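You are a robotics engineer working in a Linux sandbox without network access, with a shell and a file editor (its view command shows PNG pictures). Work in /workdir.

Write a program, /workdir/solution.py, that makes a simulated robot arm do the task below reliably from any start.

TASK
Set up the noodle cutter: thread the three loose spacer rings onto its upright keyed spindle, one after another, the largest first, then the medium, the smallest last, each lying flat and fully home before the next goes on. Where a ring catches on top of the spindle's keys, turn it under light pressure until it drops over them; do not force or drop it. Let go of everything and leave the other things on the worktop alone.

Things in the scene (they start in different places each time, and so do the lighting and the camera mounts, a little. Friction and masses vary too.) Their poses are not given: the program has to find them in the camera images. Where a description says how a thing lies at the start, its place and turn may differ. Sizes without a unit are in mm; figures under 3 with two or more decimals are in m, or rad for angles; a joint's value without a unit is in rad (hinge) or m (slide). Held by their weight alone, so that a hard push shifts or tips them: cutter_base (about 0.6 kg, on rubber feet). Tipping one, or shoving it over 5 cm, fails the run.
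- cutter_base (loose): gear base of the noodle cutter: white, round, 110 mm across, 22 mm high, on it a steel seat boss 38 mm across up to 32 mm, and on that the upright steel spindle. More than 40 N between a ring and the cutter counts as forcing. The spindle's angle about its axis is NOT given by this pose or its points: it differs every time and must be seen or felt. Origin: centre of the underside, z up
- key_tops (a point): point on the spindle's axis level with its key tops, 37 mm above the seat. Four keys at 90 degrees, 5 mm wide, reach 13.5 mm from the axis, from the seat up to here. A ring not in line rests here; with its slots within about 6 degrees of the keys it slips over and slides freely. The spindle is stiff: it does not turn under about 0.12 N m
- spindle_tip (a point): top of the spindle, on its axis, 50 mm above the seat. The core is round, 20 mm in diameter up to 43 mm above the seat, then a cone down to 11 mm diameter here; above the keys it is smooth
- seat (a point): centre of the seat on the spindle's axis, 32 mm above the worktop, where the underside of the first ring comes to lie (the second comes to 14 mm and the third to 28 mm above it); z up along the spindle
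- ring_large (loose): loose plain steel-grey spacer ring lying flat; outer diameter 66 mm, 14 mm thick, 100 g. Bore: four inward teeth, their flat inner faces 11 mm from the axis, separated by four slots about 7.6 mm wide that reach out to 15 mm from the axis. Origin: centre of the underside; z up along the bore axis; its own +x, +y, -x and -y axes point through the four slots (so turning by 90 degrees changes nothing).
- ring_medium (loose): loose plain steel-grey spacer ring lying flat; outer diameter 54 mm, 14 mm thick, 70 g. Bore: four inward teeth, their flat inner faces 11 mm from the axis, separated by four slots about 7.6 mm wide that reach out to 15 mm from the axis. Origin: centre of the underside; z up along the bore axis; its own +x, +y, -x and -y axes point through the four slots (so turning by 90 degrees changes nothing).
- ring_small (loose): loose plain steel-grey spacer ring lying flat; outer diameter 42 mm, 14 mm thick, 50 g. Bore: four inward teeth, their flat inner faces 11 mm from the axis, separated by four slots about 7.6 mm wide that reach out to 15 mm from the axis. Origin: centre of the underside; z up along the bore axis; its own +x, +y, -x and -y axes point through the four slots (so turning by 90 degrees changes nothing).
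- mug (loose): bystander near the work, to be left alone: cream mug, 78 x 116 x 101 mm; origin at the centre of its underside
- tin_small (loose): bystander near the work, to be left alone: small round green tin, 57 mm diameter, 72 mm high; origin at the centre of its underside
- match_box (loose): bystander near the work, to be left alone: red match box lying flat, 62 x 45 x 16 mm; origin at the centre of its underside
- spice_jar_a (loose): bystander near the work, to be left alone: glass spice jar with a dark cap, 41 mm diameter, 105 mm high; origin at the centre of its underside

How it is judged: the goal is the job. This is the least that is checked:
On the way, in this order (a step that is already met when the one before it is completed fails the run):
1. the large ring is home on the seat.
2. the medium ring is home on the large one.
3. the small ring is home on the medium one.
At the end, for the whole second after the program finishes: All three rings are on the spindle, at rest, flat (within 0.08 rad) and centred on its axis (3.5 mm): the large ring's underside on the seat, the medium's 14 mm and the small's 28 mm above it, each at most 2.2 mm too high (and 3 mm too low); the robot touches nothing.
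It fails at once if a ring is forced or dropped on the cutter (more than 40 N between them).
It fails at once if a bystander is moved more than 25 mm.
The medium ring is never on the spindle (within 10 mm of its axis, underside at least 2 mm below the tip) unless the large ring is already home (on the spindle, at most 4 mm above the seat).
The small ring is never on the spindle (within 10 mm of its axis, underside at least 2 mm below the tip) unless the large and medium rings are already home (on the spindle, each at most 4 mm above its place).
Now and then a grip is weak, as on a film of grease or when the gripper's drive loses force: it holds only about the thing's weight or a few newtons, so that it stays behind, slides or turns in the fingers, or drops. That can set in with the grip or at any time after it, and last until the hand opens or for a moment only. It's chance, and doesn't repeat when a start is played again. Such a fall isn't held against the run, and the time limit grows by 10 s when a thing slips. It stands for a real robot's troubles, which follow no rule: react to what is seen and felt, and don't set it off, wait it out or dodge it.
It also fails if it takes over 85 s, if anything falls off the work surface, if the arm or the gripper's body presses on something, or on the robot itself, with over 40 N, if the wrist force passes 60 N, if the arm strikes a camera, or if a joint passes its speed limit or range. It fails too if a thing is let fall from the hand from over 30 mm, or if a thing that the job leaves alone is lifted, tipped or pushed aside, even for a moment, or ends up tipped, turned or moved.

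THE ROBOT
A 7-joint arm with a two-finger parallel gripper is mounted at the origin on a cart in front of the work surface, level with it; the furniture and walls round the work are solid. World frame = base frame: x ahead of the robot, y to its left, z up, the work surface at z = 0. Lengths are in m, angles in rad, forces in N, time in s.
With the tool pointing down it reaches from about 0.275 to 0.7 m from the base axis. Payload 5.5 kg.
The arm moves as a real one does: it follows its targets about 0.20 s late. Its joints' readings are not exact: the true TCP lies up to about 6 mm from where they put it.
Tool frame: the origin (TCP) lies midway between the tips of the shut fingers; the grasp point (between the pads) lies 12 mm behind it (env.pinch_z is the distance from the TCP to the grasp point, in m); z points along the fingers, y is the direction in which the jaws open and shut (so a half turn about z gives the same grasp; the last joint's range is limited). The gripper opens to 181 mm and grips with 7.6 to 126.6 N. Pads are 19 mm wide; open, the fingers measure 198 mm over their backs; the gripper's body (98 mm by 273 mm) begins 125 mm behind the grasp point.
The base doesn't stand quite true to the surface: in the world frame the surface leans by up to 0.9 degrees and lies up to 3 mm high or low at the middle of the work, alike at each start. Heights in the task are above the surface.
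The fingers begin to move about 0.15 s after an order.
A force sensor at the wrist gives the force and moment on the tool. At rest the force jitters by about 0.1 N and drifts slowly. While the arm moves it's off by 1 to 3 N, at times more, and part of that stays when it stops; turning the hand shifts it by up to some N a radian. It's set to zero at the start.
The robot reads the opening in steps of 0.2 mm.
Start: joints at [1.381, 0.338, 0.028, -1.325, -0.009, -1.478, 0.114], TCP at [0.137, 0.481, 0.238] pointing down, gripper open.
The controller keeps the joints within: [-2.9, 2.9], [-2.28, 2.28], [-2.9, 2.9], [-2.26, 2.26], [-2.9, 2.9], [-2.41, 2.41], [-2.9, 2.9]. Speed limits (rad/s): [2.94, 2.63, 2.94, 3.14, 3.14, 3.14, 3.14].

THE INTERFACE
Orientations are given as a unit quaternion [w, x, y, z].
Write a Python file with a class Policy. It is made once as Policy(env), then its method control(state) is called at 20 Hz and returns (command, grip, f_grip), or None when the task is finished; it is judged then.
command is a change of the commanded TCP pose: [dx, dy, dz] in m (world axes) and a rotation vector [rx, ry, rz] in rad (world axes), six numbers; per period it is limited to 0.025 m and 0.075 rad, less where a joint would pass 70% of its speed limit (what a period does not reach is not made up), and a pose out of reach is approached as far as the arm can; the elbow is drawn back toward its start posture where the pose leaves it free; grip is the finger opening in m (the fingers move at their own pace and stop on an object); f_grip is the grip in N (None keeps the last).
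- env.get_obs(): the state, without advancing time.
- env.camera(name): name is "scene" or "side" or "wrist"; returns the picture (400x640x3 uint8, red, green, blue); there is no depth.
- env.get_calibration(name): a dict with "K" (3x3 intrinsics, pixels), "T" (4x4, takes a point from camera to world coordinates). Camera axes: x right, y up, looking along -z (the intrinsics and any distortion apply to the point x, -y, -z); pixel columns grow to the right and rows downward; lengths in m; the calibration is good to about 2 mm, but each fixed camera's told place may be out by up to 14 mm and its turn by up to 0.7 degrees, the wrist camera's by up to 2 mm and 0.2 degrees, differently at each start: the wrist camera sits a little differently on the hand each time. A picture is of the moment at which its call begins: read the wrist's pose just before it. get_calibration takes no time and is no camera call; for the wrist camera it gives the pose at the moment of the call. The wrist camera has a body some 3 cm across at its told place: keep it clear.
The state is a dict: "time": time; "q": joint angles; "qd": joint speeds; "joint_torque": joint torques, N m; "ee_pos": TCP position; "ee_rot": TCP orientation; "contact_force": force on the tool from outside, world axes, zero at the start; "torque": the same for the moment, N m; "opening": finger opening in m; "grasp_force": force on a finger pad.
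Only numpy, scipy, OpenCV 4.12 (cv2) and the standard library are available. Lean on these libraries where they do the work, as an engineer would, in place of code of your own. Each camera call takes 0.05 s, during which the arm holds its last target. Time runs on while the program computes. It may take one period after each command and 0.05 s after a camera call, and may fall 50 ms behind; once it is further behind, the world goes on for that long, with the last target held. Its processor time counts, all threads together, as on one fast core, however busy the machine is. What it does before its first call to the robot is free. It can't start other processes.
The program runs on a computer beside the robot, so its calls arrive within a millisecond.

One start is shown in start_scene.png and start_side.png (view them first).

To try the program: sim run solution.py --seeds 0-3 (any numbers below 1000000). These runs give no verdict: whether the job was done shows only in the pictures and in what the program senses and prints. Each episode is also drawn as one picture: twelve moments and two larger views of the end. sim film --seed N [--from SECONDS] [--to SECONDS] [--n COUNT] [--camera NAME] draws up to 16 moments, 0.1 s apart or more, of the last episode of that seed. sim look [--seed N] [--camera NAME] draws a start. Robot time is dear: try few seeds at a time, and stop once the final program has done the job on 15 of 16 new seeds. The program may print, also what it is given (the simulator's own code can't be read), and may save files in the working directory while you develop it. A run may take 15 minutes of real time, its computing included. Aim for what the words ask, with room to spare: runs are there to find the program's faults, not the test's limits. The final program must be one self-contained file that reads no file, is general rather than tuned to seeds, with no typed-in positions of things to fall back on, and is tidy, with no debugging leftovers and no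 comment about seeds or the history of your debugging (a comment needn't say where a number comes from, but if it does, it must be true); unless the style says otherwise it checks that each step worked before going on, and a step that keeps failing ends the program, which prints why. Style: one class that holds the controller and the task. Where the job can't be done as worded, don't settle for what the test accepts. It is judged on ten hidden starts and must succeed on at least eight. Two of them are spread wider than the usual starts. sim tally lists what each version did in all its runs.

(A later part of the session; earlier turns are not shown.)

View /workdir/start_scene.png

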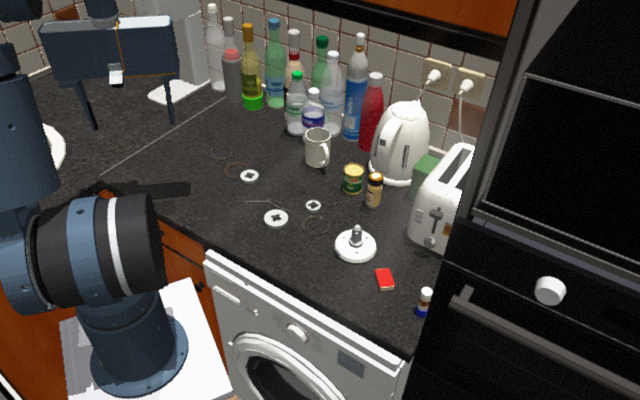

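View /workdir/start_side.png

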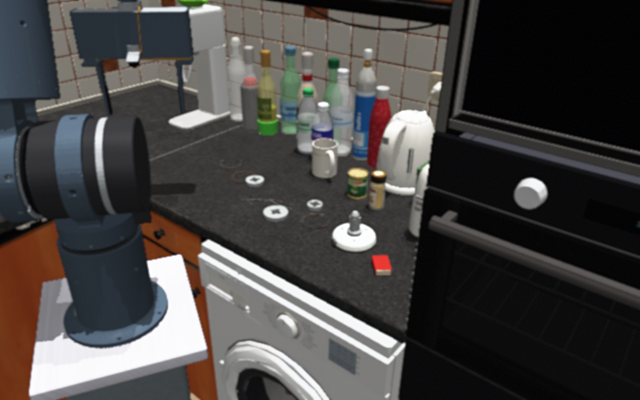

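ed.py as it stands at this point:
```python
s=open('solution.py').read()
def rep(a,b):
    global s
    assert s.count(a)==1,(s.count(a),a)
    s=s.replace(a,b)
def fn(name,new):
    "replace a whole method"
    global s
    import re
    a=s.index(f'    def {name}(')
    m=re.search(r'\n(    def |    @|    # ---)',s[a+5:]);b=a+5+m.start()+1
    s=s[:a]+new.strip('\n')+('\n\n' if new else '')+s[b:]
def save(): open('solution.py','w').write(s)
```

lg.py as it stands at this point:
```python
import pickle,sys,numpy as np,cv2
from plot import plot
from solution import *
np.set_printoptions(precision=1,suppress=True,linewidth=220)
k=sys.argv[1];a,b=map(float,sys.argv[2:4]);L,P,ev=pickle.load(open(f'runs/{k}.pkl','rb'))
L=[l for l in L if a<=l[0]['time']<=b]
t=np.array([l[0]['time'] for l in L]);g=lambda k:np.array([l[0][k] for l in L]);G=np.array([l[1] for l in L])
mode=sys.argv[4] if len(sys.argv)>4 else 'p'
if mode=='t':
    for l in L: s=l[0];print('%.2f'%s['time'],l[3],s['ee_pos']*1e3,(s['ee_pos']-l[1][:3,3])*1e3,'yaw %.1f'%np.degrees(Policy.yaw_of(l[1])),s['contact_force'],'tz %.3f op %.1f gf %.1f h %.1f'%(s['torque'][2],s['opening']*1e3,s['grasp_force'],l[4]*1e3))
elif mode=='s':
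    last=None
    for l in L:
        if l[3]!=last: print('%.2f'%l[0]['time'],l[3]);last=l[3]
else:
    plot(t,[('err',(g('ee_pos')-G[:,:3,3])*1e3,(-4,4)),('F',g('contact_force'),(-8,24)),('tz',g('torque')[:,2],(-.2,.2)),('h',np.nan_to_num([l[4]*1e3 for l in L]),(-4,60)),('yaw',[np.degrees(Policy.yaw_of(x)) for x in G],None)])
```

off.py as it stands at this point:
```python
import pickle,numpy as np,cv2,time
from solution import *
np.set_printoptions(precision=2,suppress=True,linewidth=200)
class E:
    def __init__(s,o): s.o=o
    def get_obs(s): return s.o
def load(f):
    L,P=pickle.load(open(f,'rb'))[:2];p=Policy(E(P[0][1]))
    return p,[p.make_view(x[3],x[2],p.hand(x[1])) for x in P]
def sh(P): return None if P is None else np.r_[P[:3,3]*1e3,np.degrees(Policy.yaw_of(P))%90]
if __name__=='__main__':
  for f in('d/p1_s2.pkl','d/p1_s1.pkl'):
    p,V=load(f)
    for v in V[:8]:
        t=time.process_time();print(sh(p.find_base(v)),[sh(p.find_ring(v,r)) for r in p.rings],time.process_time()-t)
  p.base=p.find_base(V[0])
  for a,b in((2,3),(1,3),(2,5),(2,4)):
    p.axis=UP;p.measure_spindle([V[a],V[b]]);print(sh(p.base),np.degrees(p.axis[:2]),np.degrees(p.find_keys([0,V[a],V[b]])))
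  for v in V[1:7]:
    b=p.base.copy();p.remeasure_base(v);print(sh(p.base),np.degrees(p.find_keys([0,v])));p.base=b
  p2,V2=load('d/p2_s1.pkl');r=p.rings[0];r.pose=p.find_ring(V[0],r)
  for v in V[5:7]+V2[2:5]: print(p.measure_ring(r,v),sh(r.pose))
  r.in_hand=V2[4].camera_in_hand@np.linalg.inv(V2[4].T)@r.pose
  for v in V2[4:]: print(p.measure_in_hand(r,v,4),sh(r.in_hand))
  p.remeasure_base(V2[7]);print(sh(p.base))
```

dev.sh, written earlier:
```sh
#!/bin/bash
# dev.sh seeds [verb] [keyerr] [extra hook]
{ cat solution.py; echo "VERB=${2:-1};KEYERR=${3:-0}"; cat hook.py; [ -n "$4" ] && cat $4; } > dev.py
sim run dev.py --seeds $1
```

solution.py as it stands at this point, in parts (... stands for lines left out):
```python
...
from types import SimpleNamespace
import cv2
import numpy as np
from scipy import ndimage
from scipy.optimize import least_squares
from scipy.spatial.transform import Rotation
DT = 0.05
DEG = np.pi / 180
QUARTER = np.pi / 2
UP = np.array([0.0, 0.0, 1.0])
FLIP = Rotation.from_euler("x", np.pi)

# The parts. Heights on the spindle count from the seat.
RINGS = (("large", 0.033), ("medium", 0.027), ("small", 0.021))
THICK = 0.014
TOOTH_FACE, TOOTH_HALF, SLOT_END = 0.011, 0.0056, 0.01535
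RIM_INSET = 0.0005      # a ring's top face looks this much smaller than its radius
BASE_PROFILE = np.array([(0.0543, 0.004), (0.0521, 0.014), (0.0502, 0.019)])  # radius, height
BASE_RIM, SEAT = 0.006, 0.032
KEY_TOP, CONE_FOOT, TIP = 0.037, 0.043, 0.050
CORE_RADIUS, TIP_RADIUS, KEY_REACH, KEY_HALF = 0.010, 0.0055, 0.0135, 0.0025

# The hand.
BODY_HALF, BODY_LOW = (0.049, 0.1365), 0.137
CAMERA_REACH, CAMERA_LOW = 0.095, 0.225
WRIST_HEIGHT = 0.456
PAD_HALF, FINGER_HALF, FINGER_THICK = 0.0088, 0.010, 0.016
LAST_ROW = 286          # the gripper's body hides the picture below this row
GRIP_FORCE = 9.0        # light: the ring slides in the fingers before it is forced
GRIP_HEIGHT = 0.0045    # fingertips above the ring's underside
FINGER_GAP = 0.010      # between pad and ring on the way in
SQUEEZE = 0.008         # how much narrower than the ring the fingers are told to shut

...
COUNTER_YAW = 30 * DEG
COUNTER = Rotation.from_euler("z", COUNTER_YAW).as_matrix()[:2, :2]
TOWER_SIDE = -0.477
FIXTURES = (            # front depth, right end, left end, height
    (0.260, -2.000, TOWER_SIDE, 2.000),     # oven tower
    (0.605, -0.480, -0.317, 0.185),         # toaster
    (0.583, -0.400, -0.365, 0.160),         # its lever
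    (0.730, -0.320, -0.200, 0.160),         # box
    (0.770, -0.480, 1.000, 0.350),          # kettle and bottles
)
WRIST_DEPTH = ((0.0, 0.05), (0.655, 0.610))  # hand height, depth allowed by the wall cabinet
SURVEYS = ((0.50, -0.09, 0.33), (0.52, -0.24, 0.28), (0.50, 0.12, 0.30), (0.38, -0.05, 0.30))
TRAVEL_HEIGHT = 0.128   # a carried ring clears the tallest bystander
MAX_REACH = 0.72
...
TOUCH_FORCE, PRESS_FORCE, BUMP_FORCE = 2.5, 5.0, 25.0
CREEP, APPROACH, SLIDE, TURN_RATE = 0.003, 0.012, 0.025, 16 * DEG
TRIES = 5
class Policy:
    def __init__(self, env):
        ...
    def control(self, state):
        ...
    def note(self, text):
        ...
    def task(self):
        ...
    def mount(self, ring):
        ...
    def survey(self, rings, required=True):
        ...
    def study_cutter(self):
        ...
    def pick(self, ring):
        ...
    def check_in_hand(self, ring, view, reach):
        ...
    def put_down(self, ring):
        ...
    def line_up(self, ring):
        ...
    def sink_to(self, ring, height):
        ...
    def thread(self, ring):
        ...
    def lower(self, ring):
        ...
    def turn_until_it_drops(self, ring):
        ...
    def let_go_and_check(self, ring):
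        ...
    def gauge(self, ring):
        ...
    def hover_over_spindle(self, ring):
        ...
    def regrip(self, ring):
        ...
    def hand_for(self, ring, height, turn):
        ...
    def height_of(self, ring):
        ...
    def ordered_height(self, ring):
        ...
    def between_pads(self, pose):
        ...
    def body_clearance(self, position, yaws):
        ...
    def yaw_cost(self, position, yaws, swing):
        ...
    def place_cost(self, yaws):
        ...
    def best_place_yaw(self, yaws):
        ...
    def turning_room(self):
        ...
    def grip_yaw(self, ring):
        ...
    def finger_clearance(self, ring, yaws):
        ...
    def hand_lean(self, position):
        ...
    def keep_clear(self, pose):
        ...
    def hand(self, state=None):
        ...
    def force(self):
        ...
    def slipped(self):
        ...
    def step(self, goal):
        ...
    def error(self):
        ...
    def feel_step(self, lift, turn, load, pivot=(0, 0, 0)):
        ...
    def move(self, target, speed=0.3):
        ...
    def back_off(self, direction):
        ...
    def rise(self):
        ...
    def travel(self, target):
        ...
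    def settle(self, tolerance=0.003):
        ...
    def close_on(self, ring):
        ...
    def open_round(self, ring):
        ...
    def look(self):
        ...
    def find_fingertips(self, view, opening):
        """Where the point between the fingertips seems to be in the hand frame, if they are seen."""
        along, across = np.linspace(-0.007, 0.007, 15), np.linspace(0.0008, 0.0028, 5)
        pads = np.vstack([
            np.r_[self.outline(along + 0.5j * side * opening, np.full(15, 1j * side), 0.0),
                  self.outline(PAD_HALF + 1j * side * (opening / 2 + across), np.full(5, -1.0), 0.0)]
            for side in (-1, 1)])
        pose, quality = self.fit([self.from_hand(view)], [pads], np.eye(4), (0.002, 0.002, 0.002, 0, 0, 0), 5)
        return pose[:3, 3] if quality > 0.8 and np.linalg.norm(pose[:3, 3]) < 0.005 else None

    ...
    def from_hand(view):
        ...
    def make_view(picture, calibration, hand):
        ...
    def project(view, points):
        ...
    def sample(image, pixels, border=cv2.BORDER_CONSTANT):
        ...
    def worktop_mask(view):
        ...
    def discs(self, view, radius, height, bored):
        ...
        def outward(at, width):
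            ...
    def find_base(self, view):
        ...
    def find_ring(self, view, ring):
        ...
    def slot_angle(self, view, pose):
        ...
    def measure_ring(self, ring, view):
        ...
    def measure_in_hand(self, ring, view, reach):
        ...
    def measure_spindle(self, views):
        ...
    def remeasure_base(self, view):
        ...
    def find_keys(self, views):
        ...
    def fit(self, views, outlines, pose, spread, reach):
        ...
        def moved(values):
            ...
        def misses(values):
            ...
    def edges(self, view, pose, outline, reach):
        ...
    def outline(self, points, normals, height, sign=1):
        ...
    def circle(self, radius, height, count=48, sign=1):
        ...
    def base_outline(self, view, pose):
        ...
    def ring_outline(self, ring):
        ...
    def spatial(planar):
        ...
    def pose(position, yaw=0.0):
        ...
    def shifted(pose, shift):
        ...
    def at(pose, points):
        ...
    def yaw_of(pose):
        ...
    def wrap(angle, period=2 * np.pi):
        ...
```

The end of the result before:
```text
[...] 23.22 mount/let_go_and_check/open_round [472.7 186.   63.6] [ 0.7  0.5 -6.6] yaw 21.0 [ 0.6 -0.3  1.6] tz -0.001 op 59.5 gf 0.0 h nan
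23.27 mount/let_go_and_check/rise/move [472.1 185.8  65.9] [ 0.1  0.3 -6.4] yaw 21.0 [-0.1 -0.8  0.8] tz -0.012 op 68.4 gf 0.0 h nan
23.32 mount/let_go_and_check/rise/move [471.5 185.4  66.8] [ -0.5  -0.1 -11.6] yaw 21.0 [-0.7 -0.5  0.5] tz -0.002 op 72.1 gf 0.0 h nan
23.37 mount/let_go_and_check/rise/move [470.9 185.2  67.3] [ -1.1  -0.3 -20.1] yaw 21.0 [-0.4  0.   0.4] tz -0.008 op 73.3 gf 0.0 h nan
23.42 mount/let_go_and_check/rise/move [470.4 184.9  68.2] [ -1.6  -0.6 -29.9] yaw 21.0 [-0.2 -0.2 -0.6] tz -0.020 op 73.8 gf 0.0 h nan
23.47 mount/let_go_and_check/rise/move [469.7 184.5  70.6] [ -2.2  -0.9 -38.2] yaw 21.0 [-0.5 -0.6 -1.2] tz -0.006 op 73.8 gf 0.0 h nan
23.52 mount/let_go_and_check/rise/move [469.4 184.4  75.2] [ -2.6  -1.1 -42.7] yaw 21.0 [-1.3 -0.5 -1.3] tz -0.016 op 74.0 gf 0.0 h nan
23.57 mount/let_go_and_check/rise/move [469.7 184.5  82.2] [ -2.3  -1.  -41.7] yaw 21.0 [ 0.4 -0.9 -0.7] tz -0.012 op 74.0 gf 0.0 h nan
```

```bash
cd /workdir; python3 - <<'E'
import ed
from ed import rep,fn
rep("[(0.0543, 0.004), (0.0521, 0.014), (0.0502, 0.019)]","[(0.0543, 0.0055), (0.0521, 0.0155), (0.0502, 0.0205)]")
rep("BASE_RIM, SEAT = 0.006","BASE_RIM, SEAT = 0.007")
rep("PAD_HALF, FINGER_HALF, FINGER_THICK = 0.0088","PAD_HALF, FINGER_HALF, FINGER_THICK = 0.0085")
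rep("quality > 0.8 and np","quality > 0.75 and np")
ed.save()
E
./dev.sh 31 1 25;./dev.sh 27 1 -10; python3 lg.py 3 10 32
```

View /workdir/m.png

```text
seed 31: ran (58.06 s, 0.11 s of it while the program computed)
  peaks (forces smoothed over 0.04 s; joint_speed as a share of its limit): {'wrist_N': 17.07, 'joint_speed': 0.32}
  printed:
       1.8 cam [ 2.01 -1.7   0.79] 1.0
       4.9 spindle [581.68 -72.46  -0.11   0.  ] [581.82 -71.3    0.07   0.  ] [-0.34  0.86] 0.87
       4.9 keys 16.0
       7.7 ring large [443.49 219.21  -6.45 -34.03] 1.0
       8.7 ring large [443.4  219.56  -5.92 -33.62] 0.95
       10.5 inhand [   0.41   -0.     -4.86 -114.63] [   1.9     0.4    -4.11 -115.81] 0.92 tilt 0.9 True
       13.5 inhand [   1.9     0.4    -4.11 -115.81] [   1.88    0.3    -4.52 -115.65] 0.93 tilt 0.9 True
       13.5 base [581.71 -70.76   0.07   0.  ] 0.98 yaw -23
       17.9 lowered large h-home 33.1 side max 0.8 gave [ 0.03 -0.07]
     17.9 s  the large ring caught 33 mm above the seat; turning it
       24.0 lowered large h-home -3.0 side max 1.7 gave [ 0.   -0.02]
     26.2 s  the large ring is home
       27.8 ring medium [583.51  72.77  -5.06  35.23] 1.0
       28.7 ring medium [583.62  73.19  -5.07  35.27] 0.99
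       30.5 inhand [ 0.43 -0.   -5.05 41.27] [ 0.87  0.27 -5.07 40.97] 0.97 tilt 1.2 True
       32.4 inhand [ 0.87  0.27 -5.07 40.97] [ 0.85  0.32 -5.03 41.04] 0.89 tilt 1.7 True
       32.4 base [581.75 -70.63   0.07   0.  ] 0.97 yaw -24
       39.3 lowered medium h-home -3.1 side max 1.2 gave [ 0.   -0.01]
     41.4 s  the medium ring is home
       43.0 ring small [398.26 148.57  -4.84  -8.84] 0.97
       44.0 ring small [398.05 148.62  -5.77  -8.75] 0.98
       45.8 inhand [  0.32  -0.    -5.11 -47.74] [  2.48   0.34  -4.88 -48.12] 0.98 tilt 1.7 True
       48.2 inhand [  2.48   0.34  -4.88 -48.12] [  2.43   0.32  -5.   -48.02] 0.91 tilt 1.3 True
       48.2 base [581.68 -70.72   0.07   0.  ] 0.95 yaw -25
       54.4 lowered small h-home -3.0 side max 0.8 gave [ 0.   -0.01]
     56.5 s  the small ring is home
    All three rings are home.
    log 3
seed 31 drawn, picture: /workdir/pics/film_8_31.png
1 run
seed 27: ran (48.32 s, 0.07 s of it while the program computed)
  peaks (forces smoothed over 0.04 s; joint_speed as a share of its limit): {'wrist_N': 9.54, 'joint_speed': 0.35}
  printed:
       1.8 cam [ 1.35 -1.34 -0.03] 1.0
       4.6 spindle [536.26  14.41  -0.44   0.  ] [535.02  14.87  -4.27   0.  ] [-0.5   0.93] 0.9
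       4.6 keys 28.0
       6.1 ring large [462.06 360.36  -7.02  42.02] 0.94
       7.1 ring large [461.67 360.51  -7.8   41.87] 0.98
       8.9 inhand [ 0.06 -0.   -5.17 11.85] [-0.21  0.21 -5.06 11.93] 0.97 tilt 1.1 True
       11.4 inhand [-0.21  0.21 -5.06 11.93] [ 0.28  0.25 -4.12 11.71] 0.85 tilt 0.3 True
       11.4 base [534.82  14.81  -4.27   0.  ] 1.0 yaw 6
       14.7 lowered large h-home 37.1 side max 0.7 gave [ 0.01 -0.01]
     14.7 s  the large ring caught 37 mm above the seat; turning it
       17.5 lowered large h-home 0.8 side max 3.9 gave [0.07 0.11]
     19.7 s  the large ring is home
       21.0 ring medium [491.38 248.39  -5.44  27.01] 0.97
       21.9 ring medium [491.26 248.63  -5.65  26.52] 0.79
       23.6 inhand [ 0.25 -0.   -5.1  -3.48] [ 0.12  0.19 -6.15 -2.89] 0.94 tilt 0.6 True
       25.7 inhand [ 0.12  0.19 -6.15 -2.89] [ 0.31  0.24 -5.83 -2.92] 0.88 tilt 0.7 True
       25.7 base [534.58  14.01  -4.27   0.  ] 1.0 yaw 24
       31.5 lowered medium h-home 0.2 side max 4.3 gave [0.5  0.27]
     33.7 s  the medium ring is home
       34.6 ring small [604.04 102.03  -4.18  44.19] 1.0
       35.5 ring small [603.95 102.33  -5.13  44.5 ] 0.87
       37.4 inhand [-0.04  0.   -4.94 41.54] [-0.13  0.16 -4.99 40.69] 0.96 tilt 2.4 True
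       39.3 inhand [-0.13  0.16 -4.99 40.69] [ 0.32  0.24 -3.77 40.61] 0.91 tilt 2.0 True
       39.3 base [534.38  14.01  -4.27   0.  ] 0.97 yaw -20
       42.4 lowered small h-home 9.8 side max 0.6 gave [ 0.01 -0.01]
     42.4 s  the small ring caught 38 mm above the seat; turning it
       44.6 lowered small h-home 2.3 side max 3.9 gave [0.04 0.11]
     46.7 s  the small ring is home
    All three rings are home.
    log 4
seed 27 drawn, picture: /workdir/pics/film_9_27.png
1 run
```

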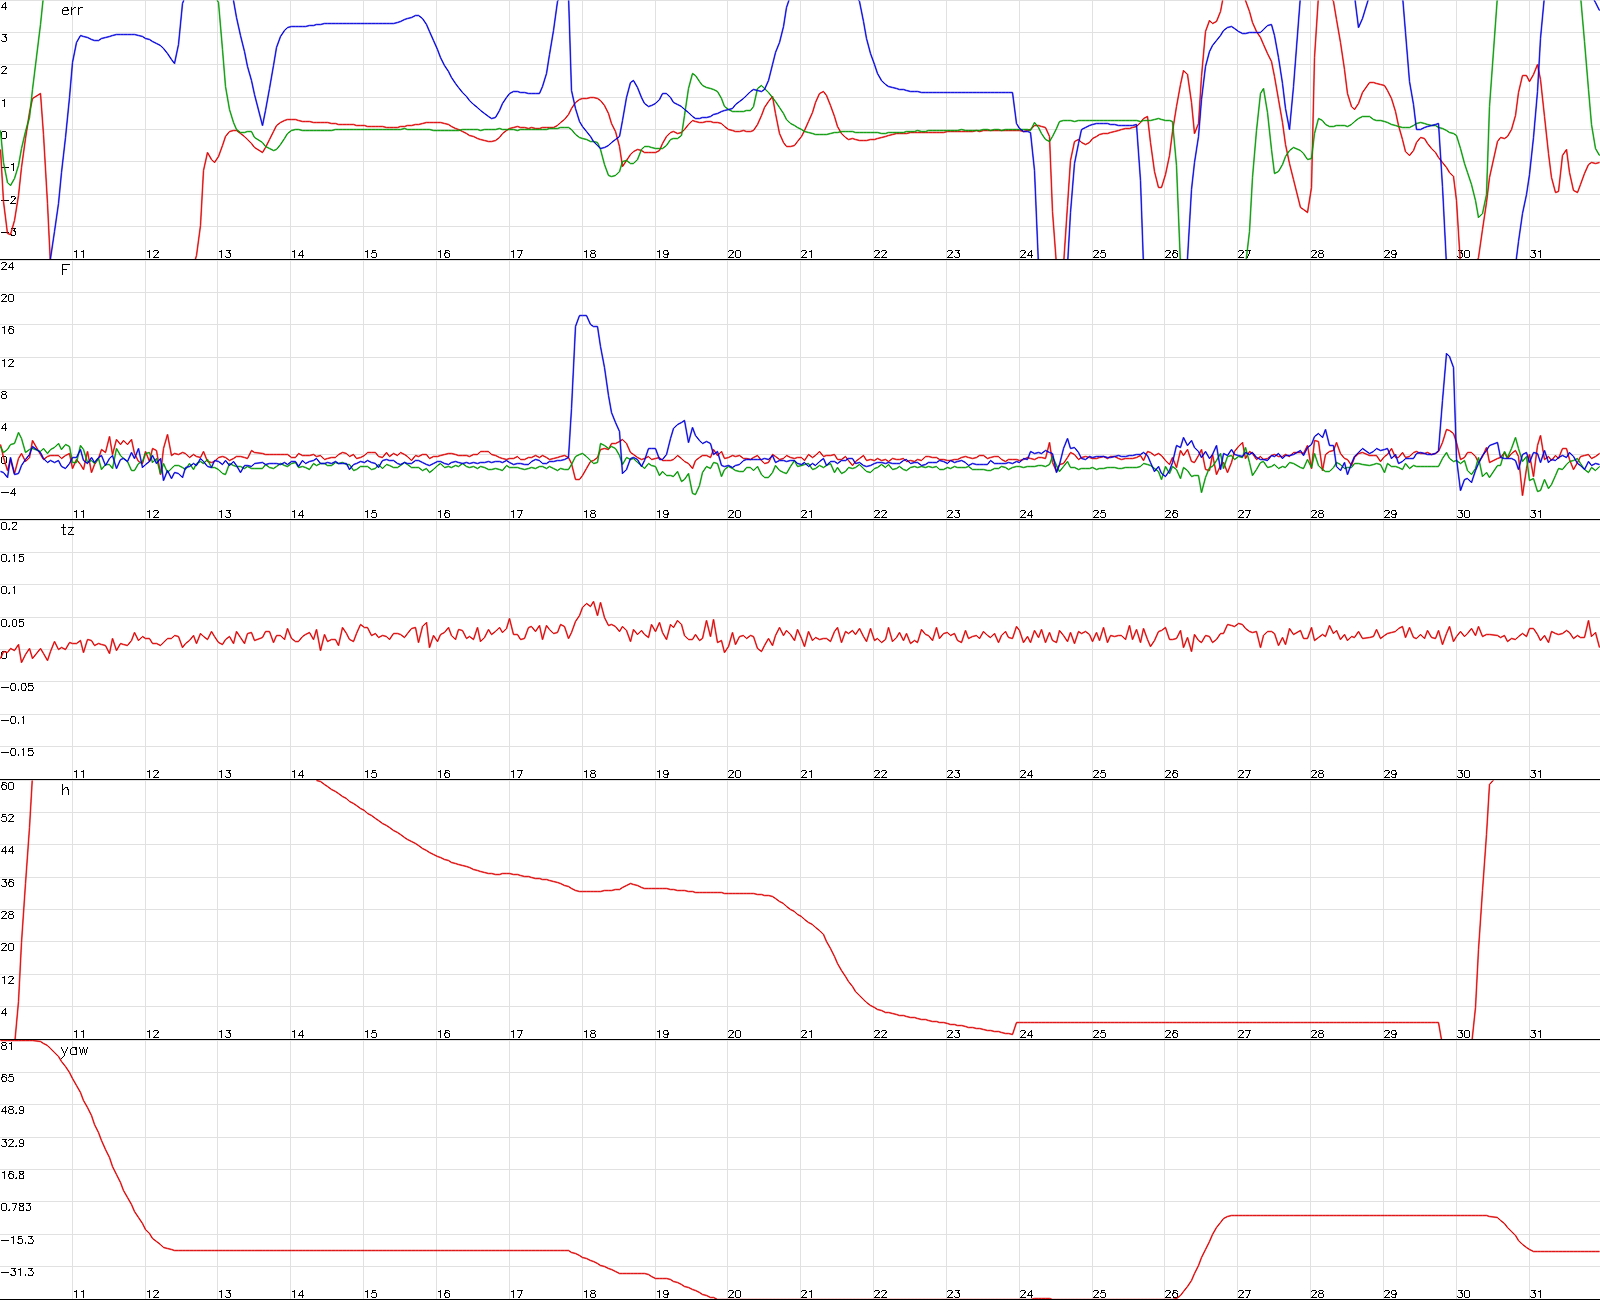

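```bash
cd /workdir; cat > o6.py <<'E'
from off import *
import sys
Z=[]
for k in sys.argv[1:]:
    p,V=load(f'runs/{k}.pkl');L,P,ev=pickle.load(open(f'runs/{k}.pkl','rb'))
    sp=[e[1] for e in ev if e[1][0]=='spindle'][0];B=p.pose(sp[2][:3]/1e3)
    idx=[i for i,x in enumerate(P) if x[0].startswith('study')]
    print(k,'base',sp[2],[round(e[1][2][2],1) for e in ev if e[1][0]=='ring'][1::2])
    for i in idx:
        v=V[i];o=p.base_outline(v,B);Q,q=p.fit([v],[o],B,(.01,.01,.005,0,0,0),8);print('  ',sh(Q),q,v.T[:3,3]*1e3, P[i][1]['qd'].round(2))
        x,y=(p.project(v,B[:3,3]+[0,0,.02])-70).astype(int);s=3
        im=cv2.warpAffine(v.rgb[...,::-1],np.float32([[s,0,-s*x],[0,s,-s*y]]),(420,420),flags=cv2.INTER_CUBIC)
        Z.append(im)
while len(Z)%4:Z.append(Z[0]*0)
cv2.imwrite('m.png',np.vstack([np.hstack(Z[i:i+4]) for i in range(0,len(Z),4)]))
E
python3 o6.py 1 2 3 4
```

View /workdir/m.png

```text
1 base [509.13  36.95  -2.44   0.  ] [np.float64(-4.6), np.float64(-7.8), np.float64(-4.3)]
   [509.13  37.13  -5.18   0.  ] 0.9416666666666667 [509.97  37.54 368.55] [-0.04 -0.03  0.05 -0.02 -0.03  0.01 -0.  ]
   [509.37  37.14  -2.29   0.  ] 1.0 [568.22  81.   370.3 ] [-0.03 -0.    0.05  0.02 -0.03 -0.01  0.03]
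2 base [562.62 -48.6   -1.98   0.  ] [np.float64(-5.3), np.float64(-6.0), np.float64(-6.6), np.float64(-8.9)]
   [562.51 -48.7   -1.78   0.  ] 0.95 [563.73 -47.76 370.06] [-0.06 -0.04  0.11 -0.04 -0.08  0.02  0.05]
   [562.87 -48.47  -2.41   0.  ] 1.0 [635.46 -66.33 371.51] [-0.04 -0.    0.09  0.02 -0.05 -0.02  0.03]
3 base [581.82 -71.3    0.07   0.  ] [np.float64(-5.9), np.float64(-5.1), np.float64(-5.8)]
   [581.76 -71.38  -4.91   0.  ] 0.9833333333333333 [582.25 -70.62 368.4 ] [-0.06 -0.04  0.12 -0.04 -0.08  0.02  0.07]
   [581.46 -70.58  -3.     0.  ] 0.9666666666666667 [ 625.64 -128.82  370.69] [-0.05 -0.    0.1   0.02 -0.07 -0.02 -0.  ]
4 base [535.02  14.87  -4.27   0.  ] [np.float64(-7.8), np.float64(-5.7), np.float64(-5.1)]
   [534.91  15.08  -3.65   0.  ] 0.9416666666666667 [536.48  16.36 369.77] [-0.05 -0.02  0.06 -0.02 -0.05  0.01 -0.  ]
   [535.29  15.1   -2.58   0.  ] 1.0 [593.78  62.24 371.24] [-0.02 -0.    0.04 -0.   -0.02 -0.    0.02]
```

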